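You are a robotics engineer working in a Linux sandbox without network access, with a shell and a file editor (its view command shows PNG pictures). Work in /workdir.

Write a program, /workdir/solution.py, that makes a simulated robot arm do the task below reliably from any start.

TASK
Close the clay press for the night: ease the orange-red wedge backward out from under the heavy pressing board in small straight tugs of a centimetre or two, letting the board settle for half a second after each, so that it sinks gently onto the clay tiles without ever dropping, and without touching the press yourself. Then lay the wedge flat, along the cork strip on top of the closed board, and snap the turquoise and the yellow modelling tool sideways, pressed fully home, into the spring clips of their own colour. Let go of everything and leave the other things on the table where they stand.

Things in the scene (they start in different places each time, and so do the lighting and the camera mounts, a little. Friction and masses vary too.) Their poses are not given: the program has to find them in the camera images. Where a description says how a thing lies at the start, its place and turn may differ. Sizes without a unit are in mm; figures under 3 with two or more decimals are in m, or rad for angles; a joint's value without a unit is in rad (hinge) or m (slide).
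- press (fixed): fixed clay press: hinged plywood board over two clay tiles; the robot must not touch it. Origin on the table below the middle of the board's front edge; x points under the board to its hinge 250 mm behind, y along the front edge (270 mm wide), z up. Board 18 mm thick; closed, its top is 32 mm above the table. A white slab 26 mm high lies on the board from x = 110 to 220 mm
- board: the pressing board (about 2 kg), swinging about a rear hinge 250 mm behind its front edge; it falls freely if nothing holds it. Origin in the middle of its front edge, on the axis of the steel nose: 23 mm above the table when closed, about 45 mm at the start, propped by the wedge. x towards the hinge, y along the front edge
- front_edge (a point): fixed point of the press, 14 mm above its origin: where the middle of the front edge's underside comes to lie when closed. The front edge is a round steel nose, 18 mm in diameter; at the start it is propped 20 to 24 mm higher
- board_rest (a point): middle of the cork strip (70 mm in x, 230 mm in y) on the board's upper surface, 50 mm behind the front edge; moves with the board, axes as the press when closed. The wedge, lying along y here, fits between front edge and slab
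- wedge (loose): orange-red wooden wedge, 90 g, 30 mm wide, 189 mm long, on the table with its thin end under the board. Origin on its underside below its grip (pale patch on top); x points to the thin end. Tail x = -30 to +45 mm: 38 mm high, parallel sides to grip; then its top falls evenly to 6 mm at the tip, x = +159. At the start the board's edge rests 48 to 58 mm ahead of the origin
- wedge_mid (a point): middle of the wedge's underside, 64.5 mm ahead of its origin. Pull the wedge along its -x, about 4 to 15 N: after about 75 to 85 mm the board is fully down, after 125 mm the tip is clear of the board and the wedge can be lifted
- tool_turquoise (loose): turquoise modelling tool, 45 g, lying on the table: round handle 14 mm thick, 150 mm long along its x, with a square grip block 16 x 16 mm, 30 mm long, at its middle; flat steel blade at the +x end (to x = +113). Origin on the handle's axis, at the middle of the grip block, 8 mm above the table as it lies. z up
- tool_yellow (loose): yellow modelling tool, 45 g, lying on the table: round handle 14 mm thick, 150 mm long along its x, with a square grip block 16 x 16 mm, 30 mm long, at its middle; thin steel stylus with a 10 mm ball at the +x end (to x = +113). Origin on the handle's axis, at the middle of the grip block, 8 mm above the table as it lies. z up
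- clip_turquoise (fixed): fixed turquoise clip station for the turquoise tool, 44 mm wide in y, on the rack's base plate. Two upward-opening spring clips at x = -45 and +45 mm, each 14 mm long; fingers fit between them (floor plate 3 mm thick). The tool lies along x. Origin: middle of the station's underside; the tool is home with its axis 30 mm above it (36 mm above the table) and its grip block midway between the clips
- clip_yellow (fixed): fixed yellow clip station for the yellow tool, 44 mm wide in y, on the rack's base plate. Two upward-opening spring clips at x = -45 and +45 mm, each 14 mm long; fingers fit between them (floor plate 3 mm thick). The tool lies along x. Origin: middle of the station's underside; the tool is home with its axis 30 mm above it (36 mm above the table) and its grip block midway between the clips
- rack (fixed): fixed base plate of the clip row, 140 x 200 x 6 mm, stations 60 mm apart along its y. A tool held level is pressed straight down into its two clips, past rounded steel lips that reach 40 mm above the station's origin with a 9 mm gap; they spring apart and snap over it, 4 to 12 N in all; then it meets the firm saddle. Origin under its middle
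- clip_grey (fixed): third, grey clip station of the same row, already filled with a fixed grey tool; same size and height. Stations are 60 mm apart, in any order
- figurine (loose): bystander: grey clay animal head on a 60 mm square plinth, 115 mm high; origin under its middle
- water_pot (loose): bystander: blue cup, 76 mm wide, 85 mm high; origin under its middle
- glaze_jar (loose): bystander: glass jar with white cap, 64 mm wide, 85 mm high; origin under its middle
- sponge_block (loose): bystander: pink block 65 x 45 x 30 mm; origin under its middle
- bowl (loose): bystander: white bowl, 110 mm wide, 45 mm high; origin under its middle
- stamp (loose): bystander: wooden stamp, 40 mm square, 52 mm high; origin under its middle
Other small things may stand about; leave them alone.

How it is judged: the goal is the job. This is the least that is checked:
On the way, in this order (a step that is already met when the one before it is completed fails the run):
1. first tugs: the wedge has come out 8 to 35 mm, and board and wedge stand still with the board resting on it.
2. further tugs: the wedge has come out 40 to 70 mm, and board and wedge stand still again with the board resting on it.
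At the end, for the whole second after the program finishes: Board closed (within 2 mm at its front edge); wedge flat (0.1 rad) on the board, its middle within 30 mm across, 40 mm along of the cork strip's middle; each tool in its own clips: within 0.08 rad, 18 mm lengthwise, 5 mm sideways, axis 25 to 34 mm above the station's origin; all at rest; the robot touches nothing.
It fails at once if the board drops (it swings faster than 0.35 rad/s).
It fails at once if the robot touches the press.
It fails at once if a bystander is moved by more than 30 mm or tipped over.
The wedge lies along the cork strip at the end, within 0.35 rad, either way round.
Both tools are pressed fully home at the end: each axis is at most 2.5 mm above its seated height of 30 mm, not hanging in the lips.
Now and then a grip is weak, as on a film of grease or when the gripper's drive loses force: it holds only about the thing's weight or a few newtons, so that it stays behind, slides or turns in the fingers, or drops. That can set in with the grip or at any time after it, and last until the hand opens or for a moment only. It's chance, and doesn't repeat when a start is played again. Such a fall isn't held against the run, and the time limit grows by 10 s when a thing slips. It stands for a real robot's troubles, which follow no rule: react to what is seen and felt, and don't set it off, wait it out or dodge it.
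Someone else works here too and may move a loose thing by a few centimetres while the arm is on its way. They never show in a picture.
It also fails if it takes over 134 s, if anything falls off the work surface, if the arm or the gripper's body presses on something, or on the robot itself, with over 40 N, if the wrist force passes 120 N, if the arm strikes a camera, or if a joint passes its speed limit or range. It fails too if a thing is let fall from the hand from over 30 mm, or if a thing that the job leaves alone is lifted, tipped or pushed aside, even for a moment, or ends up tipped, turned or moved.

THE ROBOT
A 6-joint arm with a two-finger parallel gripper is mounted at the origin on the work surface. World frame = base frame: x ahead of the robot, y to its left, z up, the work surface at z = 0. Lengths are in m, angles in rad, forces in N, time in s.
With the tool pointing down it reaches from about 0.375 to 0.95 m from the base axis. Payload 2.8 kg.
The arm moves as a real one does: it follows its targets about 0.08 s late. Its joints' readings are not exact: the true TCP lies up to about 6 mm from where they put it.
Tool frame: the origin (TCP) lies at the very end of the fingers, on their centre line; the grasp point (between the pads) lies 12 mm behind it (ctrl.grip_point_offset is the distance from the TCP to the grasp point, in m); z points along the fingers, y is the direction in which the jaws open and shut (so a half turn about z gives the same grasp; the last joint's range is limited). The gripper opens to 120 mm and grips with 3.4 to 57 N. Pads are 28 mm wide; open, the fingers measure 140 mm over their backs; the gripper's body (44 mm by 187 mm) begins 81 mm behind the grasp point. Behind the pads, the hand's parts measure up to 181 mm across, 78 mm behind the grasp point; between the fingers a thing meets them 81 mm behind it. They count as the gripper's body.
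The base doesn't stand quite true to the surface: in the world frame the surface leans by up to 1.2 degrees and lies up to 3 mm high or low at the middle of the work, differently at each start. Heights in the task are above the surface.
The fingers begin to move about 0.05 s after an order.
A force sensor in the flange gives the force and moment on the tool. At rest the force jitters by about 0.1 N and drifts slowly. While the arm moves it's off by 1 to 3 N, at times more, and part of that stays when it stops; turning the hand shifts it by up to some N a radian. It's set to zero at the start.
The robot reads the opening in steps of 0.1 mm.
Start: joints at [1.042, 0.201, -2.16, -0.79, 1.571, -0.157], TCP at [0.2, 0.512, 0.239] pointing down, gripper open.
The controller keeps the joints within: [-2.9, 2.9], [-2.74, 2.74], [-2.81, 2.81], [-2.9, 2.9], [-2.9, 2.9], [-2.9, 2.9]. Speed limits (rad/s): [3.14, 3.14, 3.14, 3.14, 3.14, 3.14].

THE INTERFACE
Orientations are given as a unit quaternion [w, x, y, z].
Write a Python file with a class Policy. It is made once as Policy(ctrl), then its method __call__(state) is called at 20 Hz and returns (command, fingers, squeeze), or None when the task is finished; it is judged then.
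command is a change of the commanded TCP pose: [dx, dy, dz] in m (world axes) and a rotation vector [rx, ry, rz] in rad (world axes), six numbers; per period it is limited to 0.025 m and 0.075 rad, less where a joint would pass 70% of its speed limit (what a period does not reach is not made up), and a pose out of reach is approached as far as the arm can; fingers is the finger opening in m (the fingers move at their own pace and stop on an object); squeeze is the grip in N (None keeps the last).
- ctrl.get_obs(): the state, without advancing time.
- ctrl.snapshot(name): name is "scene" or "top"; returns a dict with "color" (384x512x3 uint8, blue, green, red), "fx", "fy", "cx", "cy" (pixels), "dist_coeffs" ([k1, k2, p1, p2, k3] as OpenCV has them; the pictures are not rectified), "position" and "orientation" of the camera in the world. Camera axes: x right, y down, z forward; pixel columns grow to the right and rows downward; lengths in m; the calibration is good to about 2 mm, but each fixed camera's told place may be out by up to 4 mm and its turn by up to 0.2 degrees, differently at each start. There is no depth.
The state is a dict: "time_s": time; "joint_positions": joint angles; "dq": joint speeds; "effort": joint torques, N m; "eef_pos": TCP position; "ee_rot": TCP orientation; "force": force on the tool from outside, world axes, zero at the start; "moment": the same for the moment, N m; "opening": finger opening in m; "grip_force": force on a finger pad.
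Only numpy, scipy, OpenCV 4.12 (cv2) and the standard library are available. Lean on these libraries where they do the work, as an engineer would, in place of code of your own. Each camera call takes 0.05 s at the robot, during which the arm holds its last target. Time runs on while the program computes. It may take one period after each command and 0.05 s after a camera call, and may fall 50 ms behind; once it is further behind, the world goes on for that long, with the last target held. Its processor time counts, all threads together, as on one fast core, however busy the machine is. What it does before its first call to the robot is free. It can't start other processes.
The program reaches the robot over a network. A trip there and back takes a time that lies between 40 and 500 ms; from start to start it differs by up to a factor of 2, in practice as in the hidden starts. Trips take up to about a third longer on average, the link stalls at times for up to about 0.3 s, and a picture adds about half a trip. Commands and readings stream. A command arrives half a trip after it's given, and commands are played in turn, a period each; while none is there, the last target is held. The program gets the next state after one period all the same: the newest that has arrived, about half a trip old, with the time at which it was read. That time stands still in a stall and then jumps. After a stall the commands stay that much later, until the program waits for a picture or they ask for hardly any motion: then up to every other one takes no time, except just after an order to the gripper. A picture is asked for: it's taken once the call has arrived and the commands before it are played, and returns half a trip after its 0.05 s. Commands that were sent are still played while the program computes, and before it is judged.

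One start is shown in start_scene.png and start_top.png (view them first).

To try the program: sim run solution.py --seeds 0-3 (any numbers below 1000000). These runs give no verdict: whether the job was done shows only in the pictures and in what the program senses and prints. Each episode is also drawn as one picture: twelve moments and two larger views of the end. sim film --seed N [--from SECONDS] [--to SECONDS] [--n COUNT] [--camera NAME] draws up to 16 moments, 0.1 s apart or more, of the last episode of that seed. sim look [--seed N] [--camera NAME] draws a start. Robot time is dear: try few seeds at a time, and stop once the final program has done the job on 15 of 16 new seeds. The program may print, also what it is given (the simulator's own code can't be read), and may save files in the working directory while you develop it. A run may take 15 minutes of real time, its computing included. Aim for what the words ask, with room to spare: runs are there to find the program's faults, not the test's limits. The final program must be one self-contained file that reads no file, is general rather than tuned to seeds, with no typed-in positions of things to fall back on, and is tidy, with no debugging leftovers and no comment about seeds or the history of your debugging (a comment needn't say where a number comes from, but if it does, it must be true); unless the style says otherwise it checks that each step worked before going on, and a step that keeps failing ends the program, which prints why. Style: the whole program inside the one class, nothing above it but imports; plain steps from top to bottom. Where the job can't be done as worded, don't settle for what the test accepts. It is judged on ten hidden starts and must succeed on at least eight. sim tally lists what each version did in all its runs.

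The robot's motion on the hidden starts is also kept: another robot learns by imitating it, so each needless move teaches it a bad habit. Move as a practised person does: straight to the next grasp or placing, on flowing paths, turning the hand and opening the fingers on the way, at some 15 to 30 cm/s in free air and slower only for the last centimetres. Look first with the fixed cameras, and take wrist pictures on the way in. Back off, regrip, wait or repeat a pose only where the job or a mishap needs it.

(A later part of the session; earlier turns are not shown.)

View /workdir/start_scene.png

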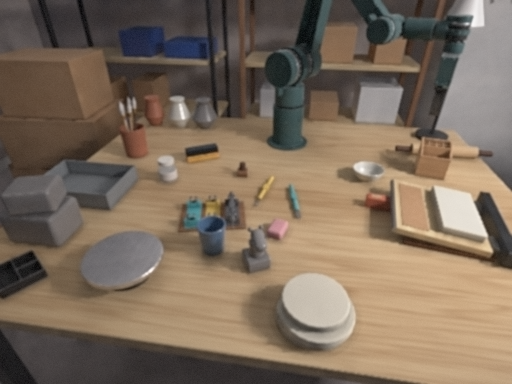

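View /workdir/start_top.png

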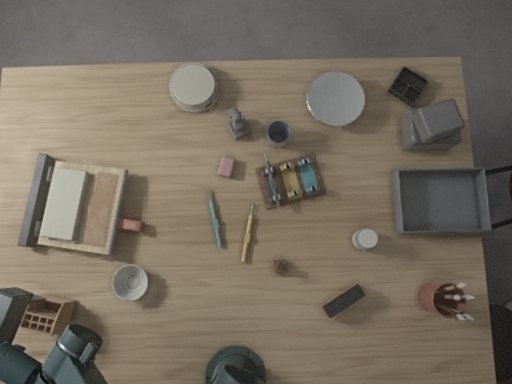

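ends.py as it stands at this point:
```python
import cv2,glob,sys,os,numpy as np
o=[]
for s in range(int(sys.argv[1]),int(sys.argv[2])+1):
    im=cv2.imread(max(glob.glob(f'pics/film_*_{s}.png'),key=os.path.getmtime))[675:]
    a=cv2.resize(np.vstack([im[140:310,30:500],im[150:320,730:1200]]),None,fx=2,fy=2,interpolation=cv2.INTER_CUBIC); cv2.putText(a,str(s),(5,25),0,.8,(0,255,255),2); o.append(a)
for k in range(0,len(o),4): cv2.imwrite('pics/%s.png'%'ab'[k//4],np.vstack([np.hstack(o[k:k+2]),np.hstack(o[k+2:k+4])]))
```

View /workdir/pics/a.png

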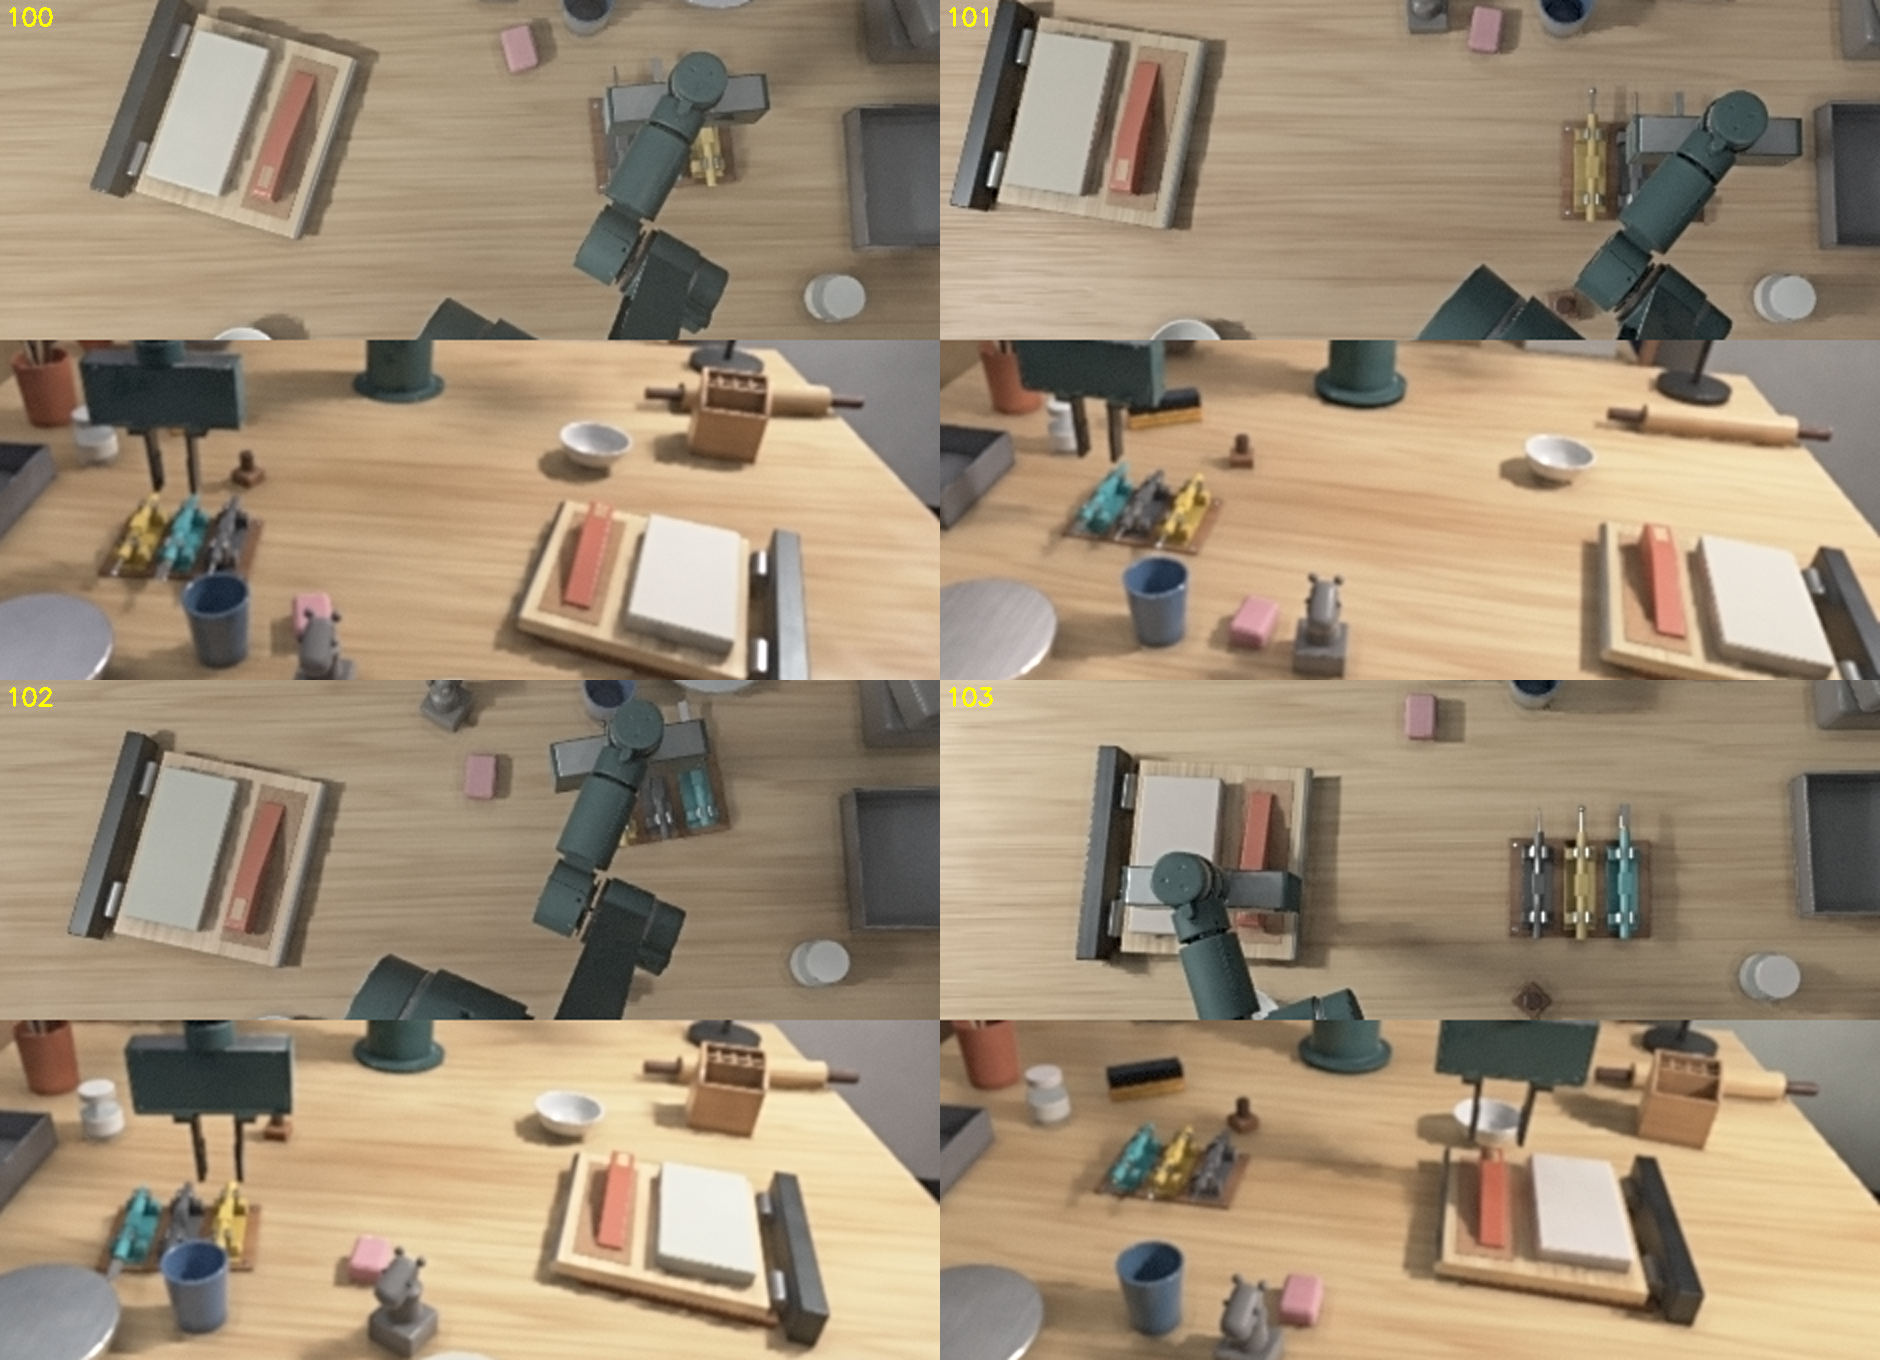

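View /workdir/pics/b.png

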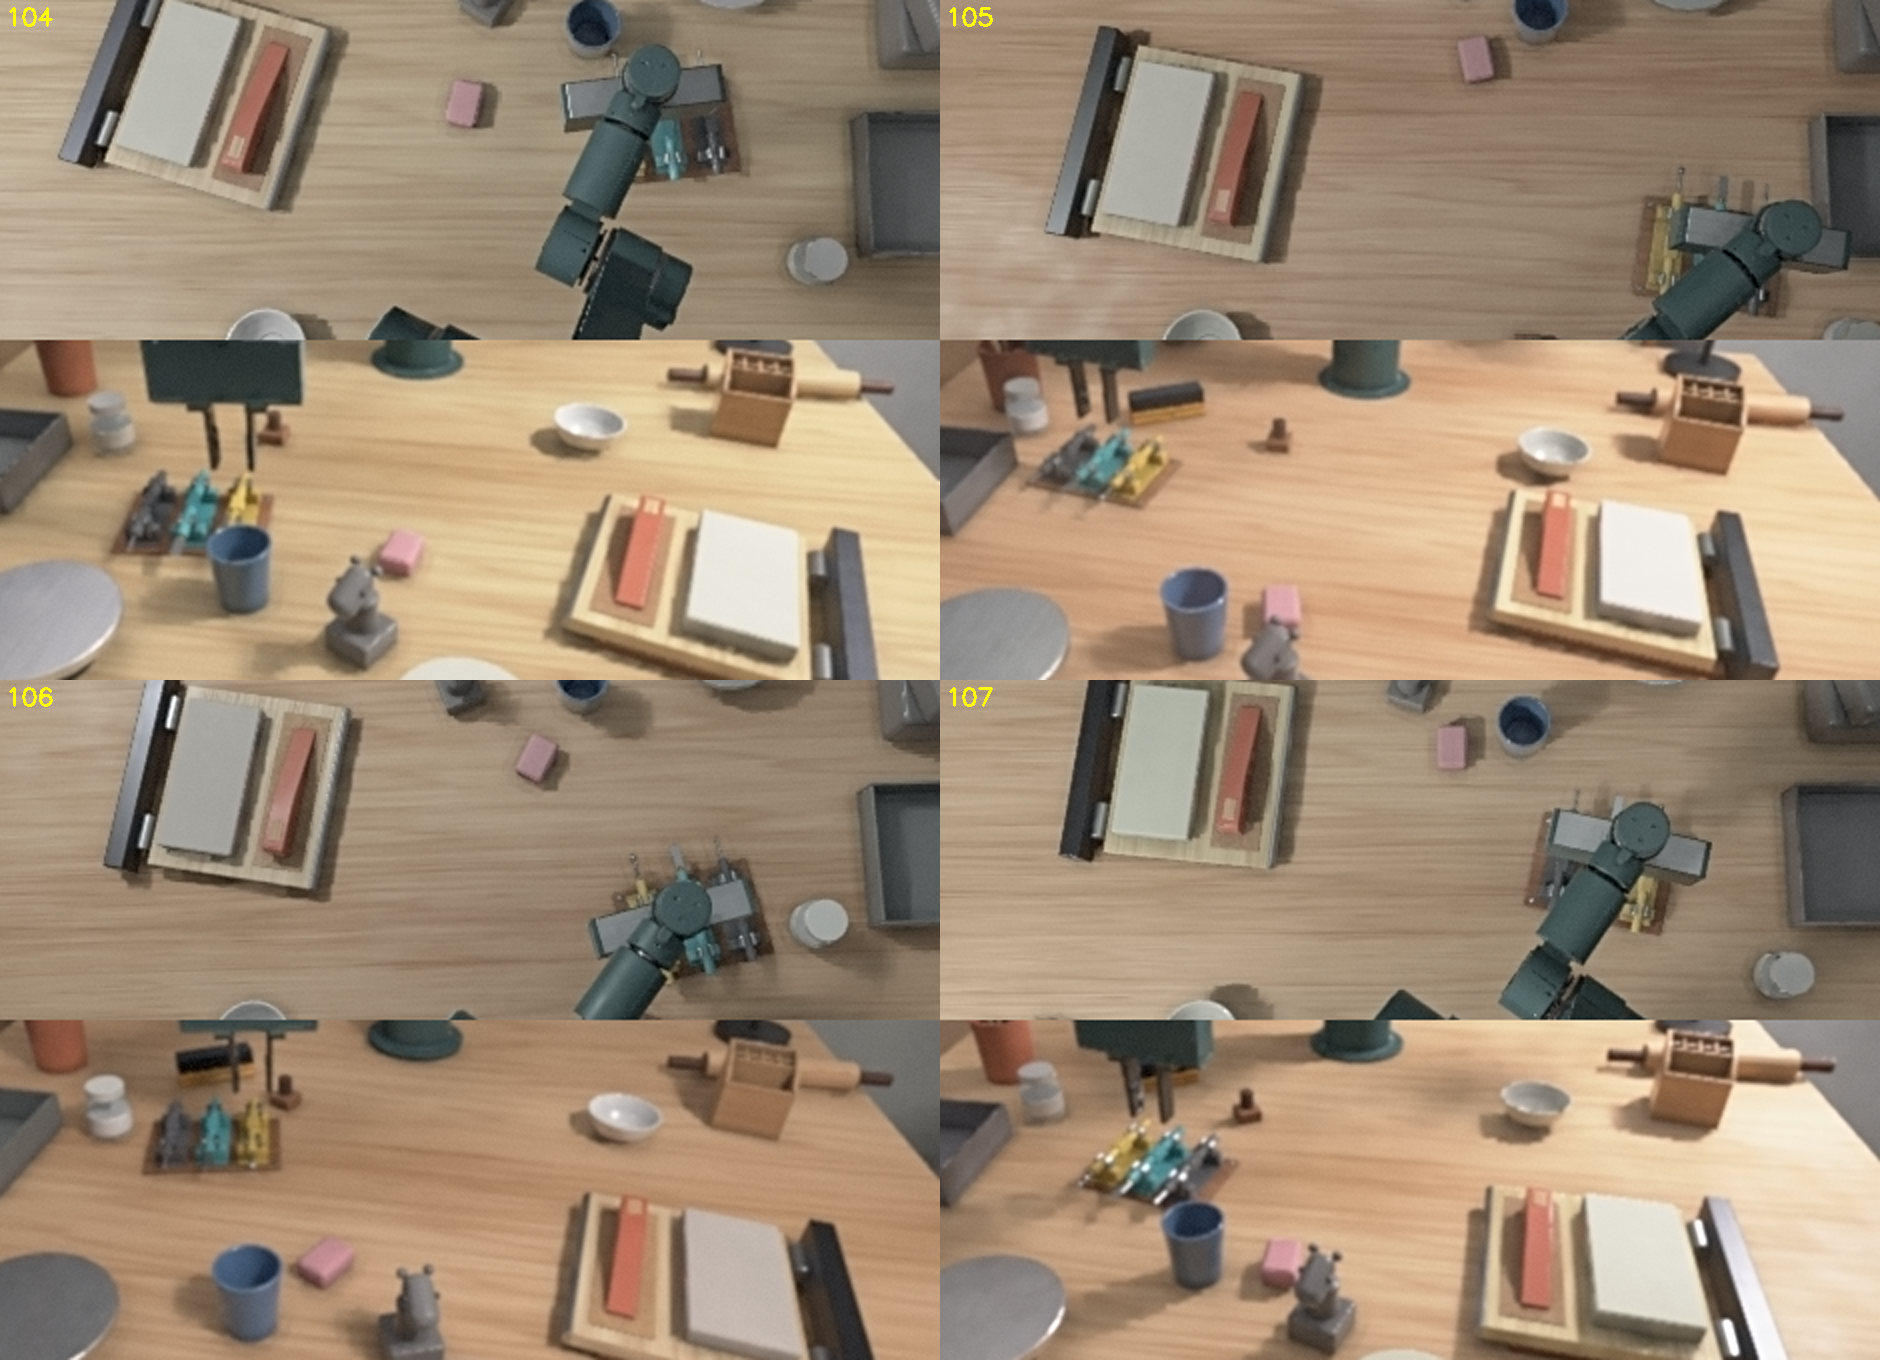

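```bash
cd /workdir && sim run solution.py --seeds 108-115 2>&1 | tail -120 && python3 ends.py 108 115
```

```text
seed 108: ran (52.68 s, 0.59 s of it while the program computed)
  peaks (forces smoothed over 0.04 s; joint_speed as a share of its limit): {'wrist_N': 46.89, 'joint_speed': 0.56}; upsets: ['tool_turquoise was moved 27 mm at 3.6 s']
  printed:
    The wedge is not held; gripping it again.
    The turquoise tool has been moved.
    The turquoise tool slid in the fingers; gripping it again.
    Done: the wedge lies on the cork strip and both tools are pressed home.
seed 109: ran (45.65 s, 0.64 s of it while the program computed)
  peaks (forces smoothed over 0.04 s; joint_speed as a share of its limit): {'wrist_N': 40.99, 'joint_speed': 0.54}
  printed:
    Done: the wedge lies on the cork strip and both tools are pressed home.
seed 110: ran (48.79 s, 0.78 s of it while the program computed)
  peaks (forces smoothed over 0.04 s; joint_speed as a share of its limit): {'wrist_N': 42.17, 'joint_speed': 0.55}
  printed:
    Done: the wedge lies on the cork strip and both tools are pressed home.
seed 111: ran (46.73 s, 0.67 s of it while the program computed)
  peaks (forces smoothed over 0.04 s; joint_speed as a share of its limit): {'wrist_N': 48.68, 'joint_speed': 0.54}
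  printed:
    The yellow tool slid in the fingers; gripping it again.
    Done: the wedge lies on the cork strip and both tools are pressed home.
seed 112: ran (44.33 s, 0.73 s of it while the program computed)
  peaks (forces smoothed over 0.04 s; joint_speed as a share of its limit): {'wrist_N': 35.59, 'joint_speed': 0.56}
  printed:
    The turquoise tool lies in the wedge's way; stowing it first.
    Done: the wedge lies on the cork strip and both tools are pressed home.
seed 113: ran (46.55 s, 0.6 s of it while the program computed)
  peaks (forces smoothed over 0.04 s; joint_speed as a share of its limit): {'wrist_N': 46.97, 'joint_speed': 0.54}
  printed:
    The turquoise tool slid in the fingers; gripping it again.
    Done: the wedge lies on the cork strip and both tools are pressed home.
seed 114: ran (44.53 s, 0.83 s of it while the program computed)
  peaks (forces smoothed over 0.04 s; joint_speed as a share of its limit): {'wrist_N': 41.71, 'joint_speed': 0.55}
  printed:
    Done: the wedge lies on the cork strip and both tools are pressed home.
seed 115: ran (44.24 s, 0.83 s of it while the program computed)
  peaks (forces smoothed over 0.04 s; joint_speed as a share of its limit): {'wrist_N': 36.72, 'joint_speed': 0.54}
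  printed:
    Done: the wedge lies on the cork strip and both tools are pressed home.
seed 108 drawn, picture: /workdir/pics/film_64_108.png
seed 109 drawn, picture: /workdir/pics/film_64_109.png
seed 110 drawn, picture: /workdir/pics/film_64_110.png
seed 111 drawn, picture: /workdir/pics/film_64_111.png
seed 112 drawn, picture: /workdir/pics/film_64_112.png
seed 113 drawn, picture: /workdir/pics/film_64_113.png
seed 114 drawn, picture: /workdir/pics/film_64_114.png
seed 115 drawn, picture: /workdir/pics/film_64_115.png
8 run
```

View /workdir/pics/a.png

View /workdir/pics/b.png

```bash
cd /workdir && sim tally | tail -40; sha256sum solution.py; md5sum solution.py
```

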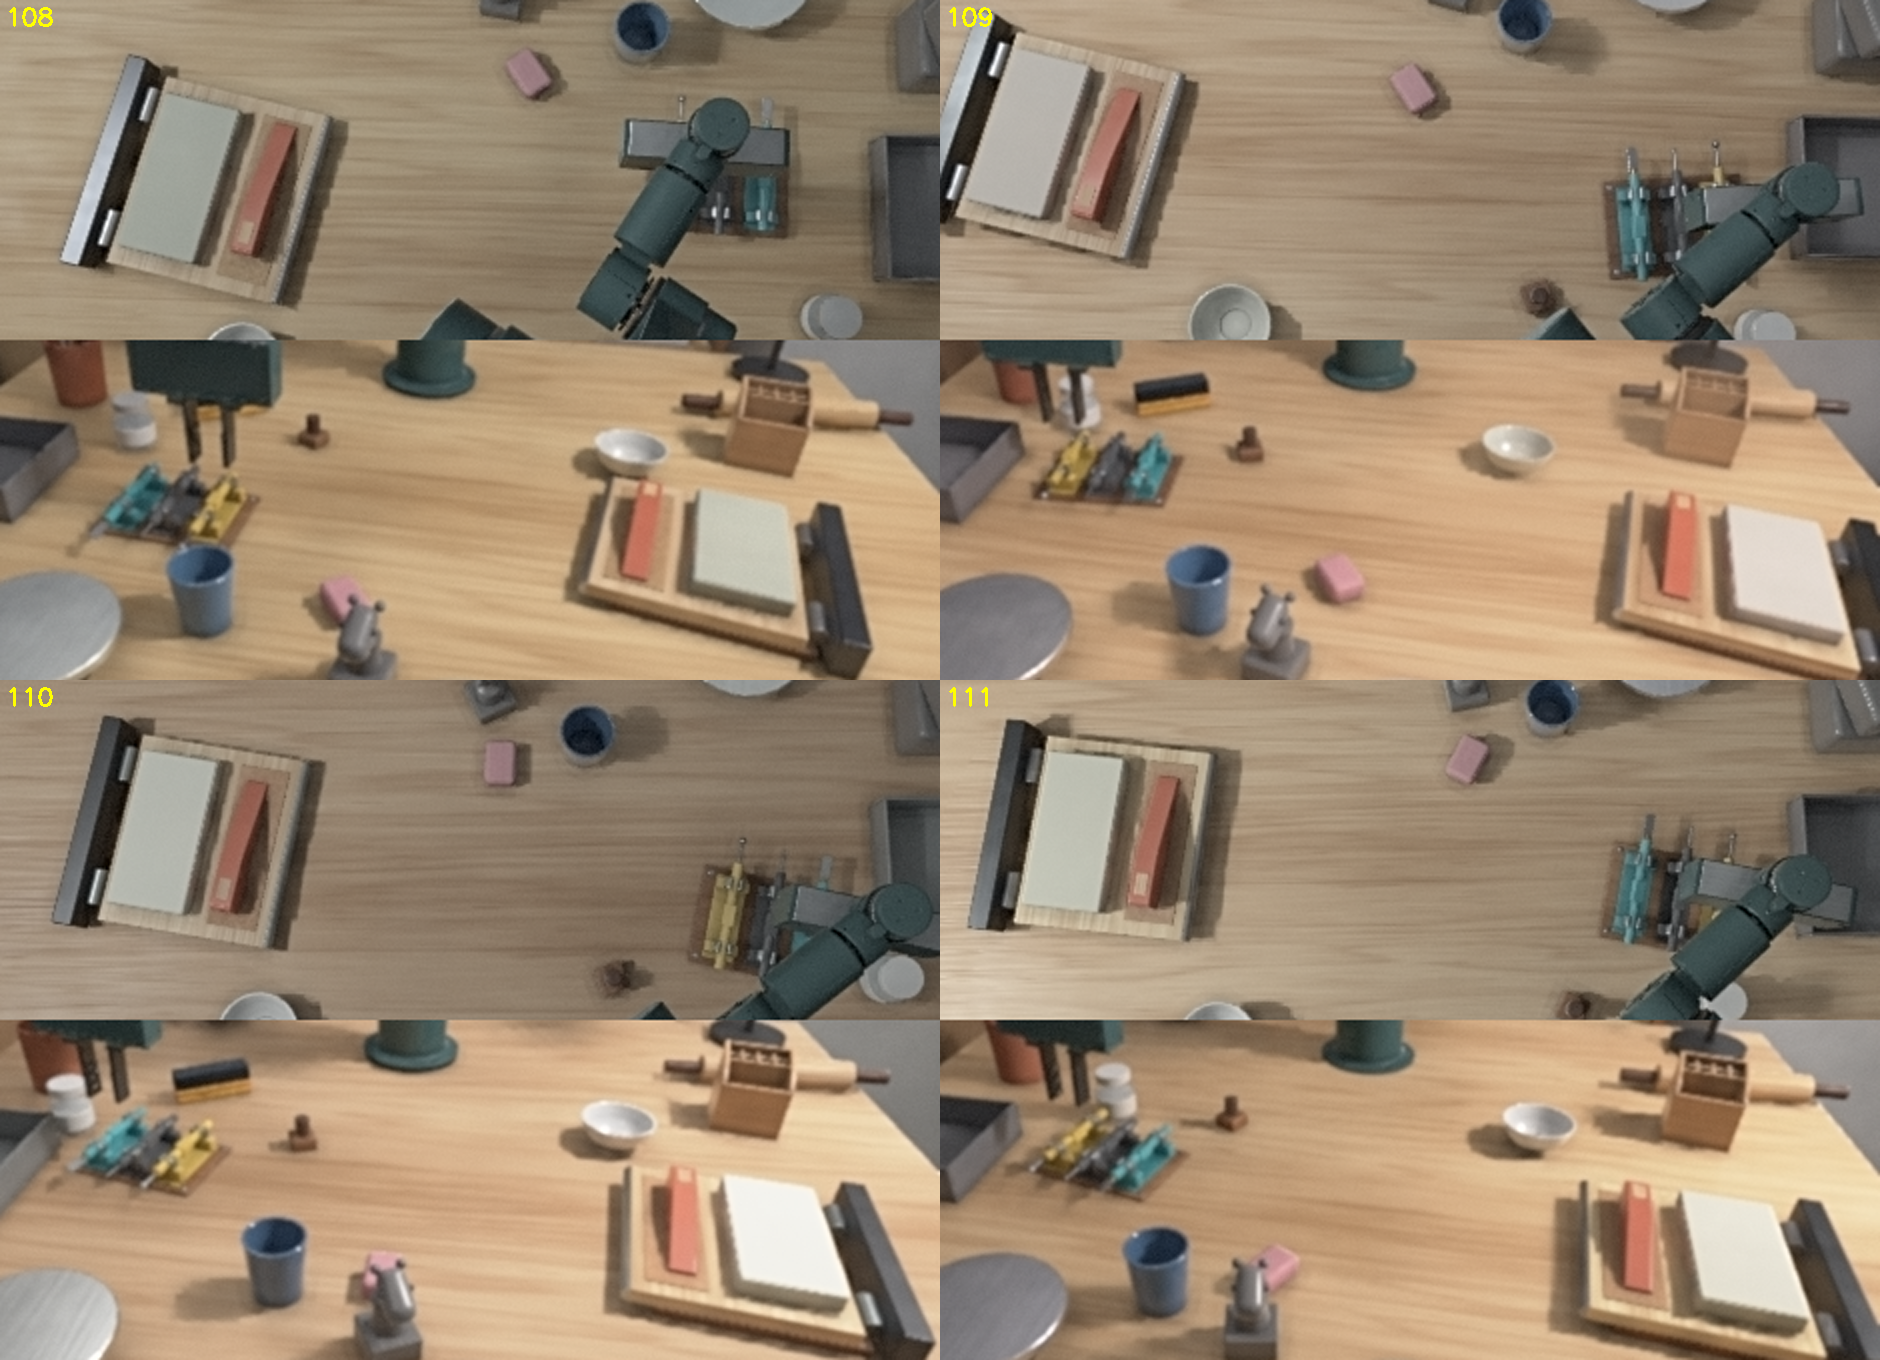

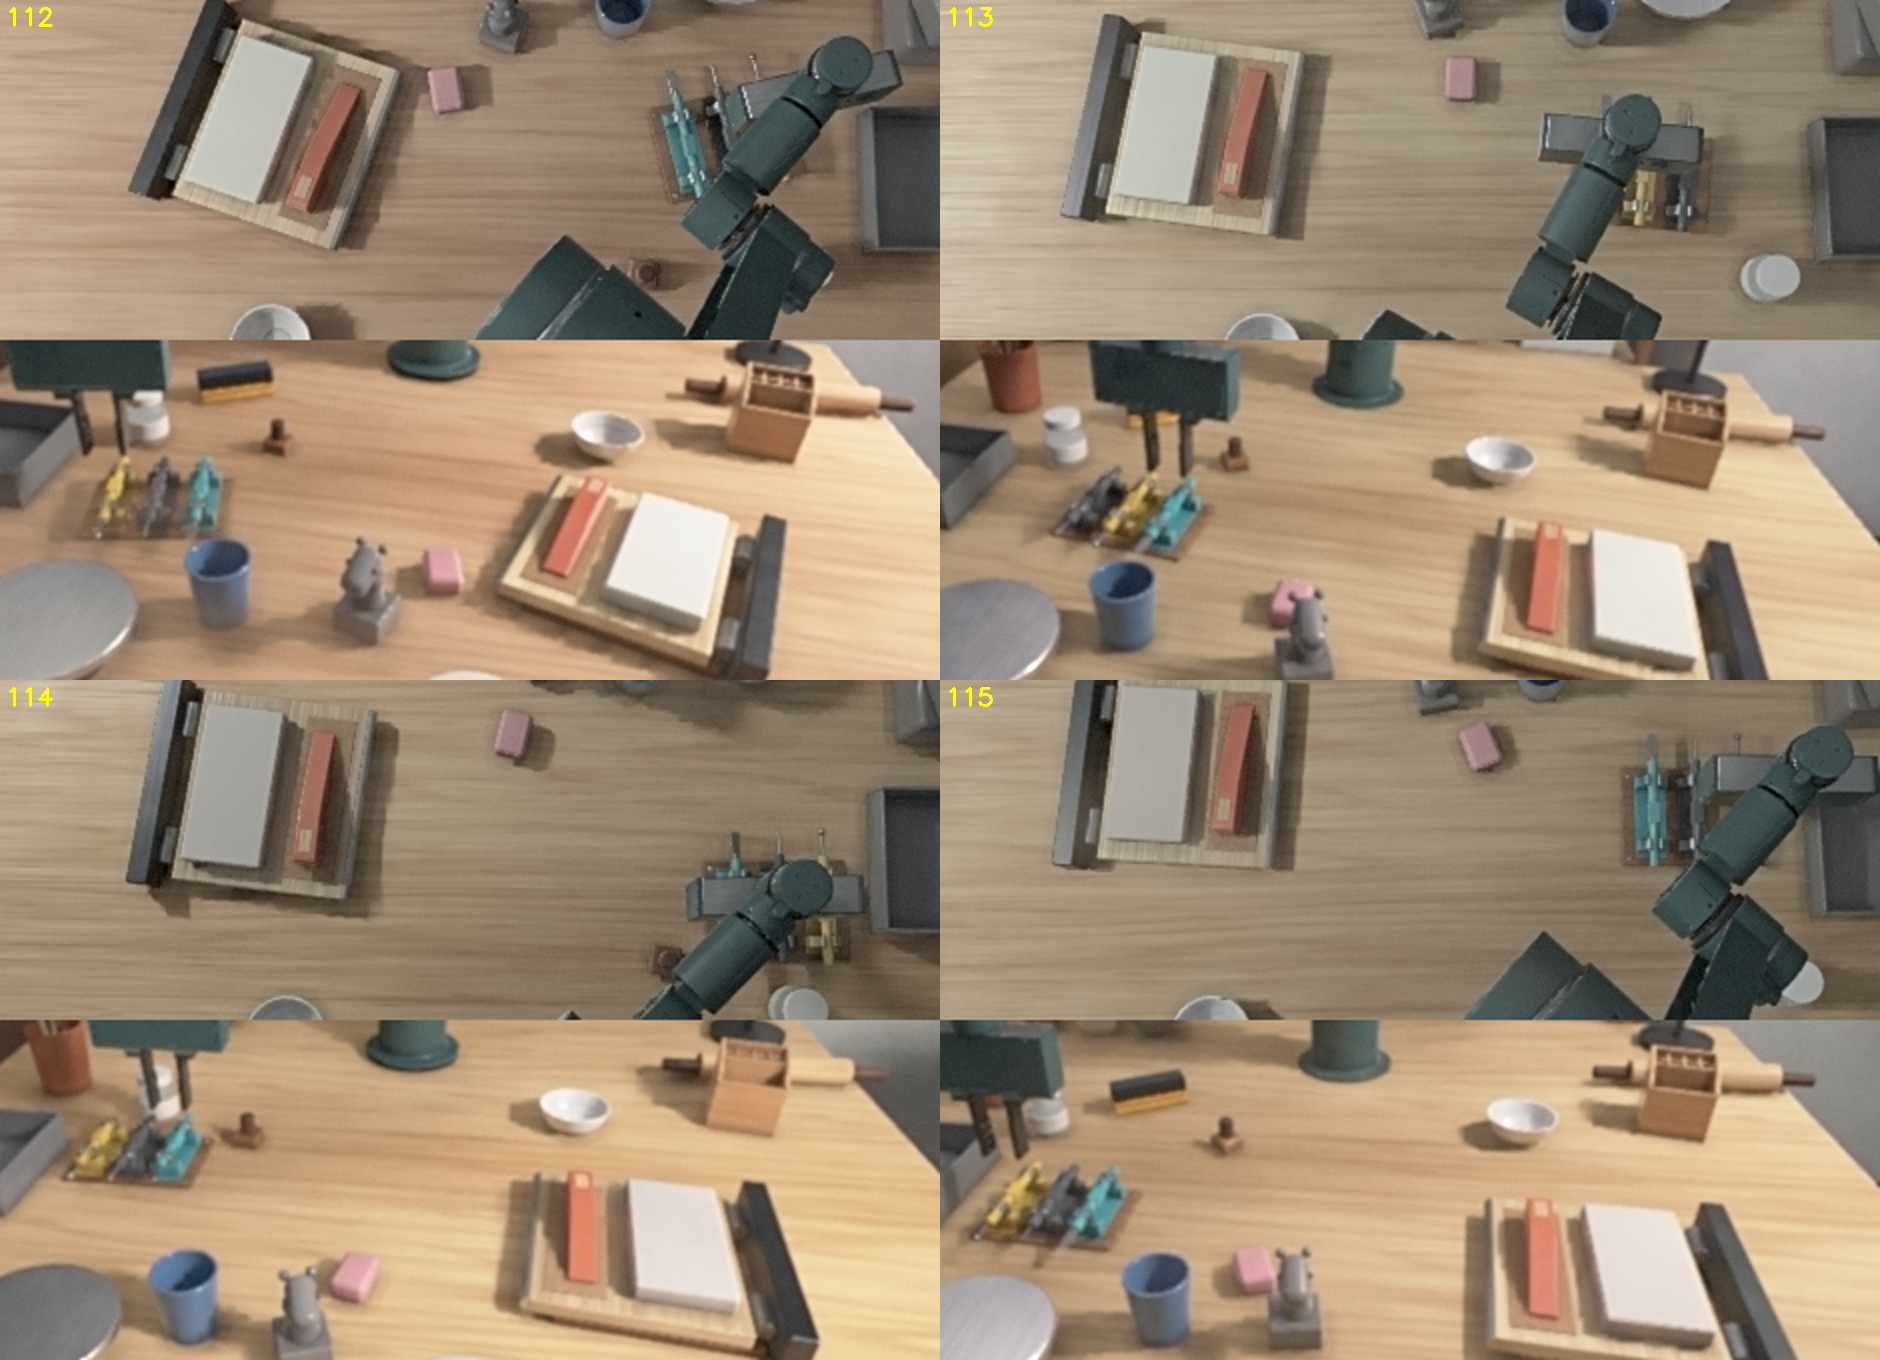

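```text
versions 1-2: 12 runs
version 3, probe.py: 1 runs, on seeds 1; peak wrist force 64 N, highest fall 0 mm, largest shift of a thing to be left alone 0 mm
version 4, dev.py: 3 runs, on seeds 0-2; peak wrist force 2 N, highest fall 0 mm, largest shift of a thing to be left alone 0 mm
version 5, dev.py: 2 runs, on seeds 0-1; peak wrist force 15 N, highest fall 0 mm, largest shift of a thing to be left alone 0 mm
version 6, dev.py: 4 runs, on seeds 0-3; peak wrist force 90 N, highest fall 0 mm, largest shift of a thing to be left alone 0 mm
version 7, dev.py: 4 runs, on seeds 3-6; peak wrist force 47 N, highest fall 0 mm, largest shift of a thing to be left alone 0 mm
version 8, dev.py: 4 runs, on seeds 7-10; peak wrist force 127 N, highest fall 99 mm, largest shift of a thing to be left alone 0 mm
version 9, dev.py: 4 runs, on seeds 8-9,11-12; peak wrist force 82 N, highest fall 29 mm, largest shift of a thing to be left alone 0 mm
version 10, dev.py: 3 runs, on seeds 11-13; peak wrist force 83 N, highest fall 44 mm, largest shift of a thing to be left alone 0 mm
version 11, dev.py: 3 runs, on seeds 13-15; peak wrist force 109 N, highest fall 0 mm, largest shift of a thing to be left alone 0 mm
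version 12, dev.py: 4 runs, on seeds 16-19; peak wrist force 56 N, highest fall 1 mm, largest shift of a thing to be left alone 0 mm
version 13, dev.py: 4 runs, on seeds 18-21; peak wrist force 50 N, highest fall 0 mm, largest shift of a thing to be left alone 0 mm
version 14, solution.py as it stands: 16 runs, on seeds 100-115; peak wrist force 68 N, highest fall 0 mm, largest shift of a thing to be left alone 5 mm
827fd1d90c588a01577d232531660b23b6b1c0f323931511544ace12304530ac  solution.py
648af11cbaac238236e05a7cefedb2db  solution.py
```

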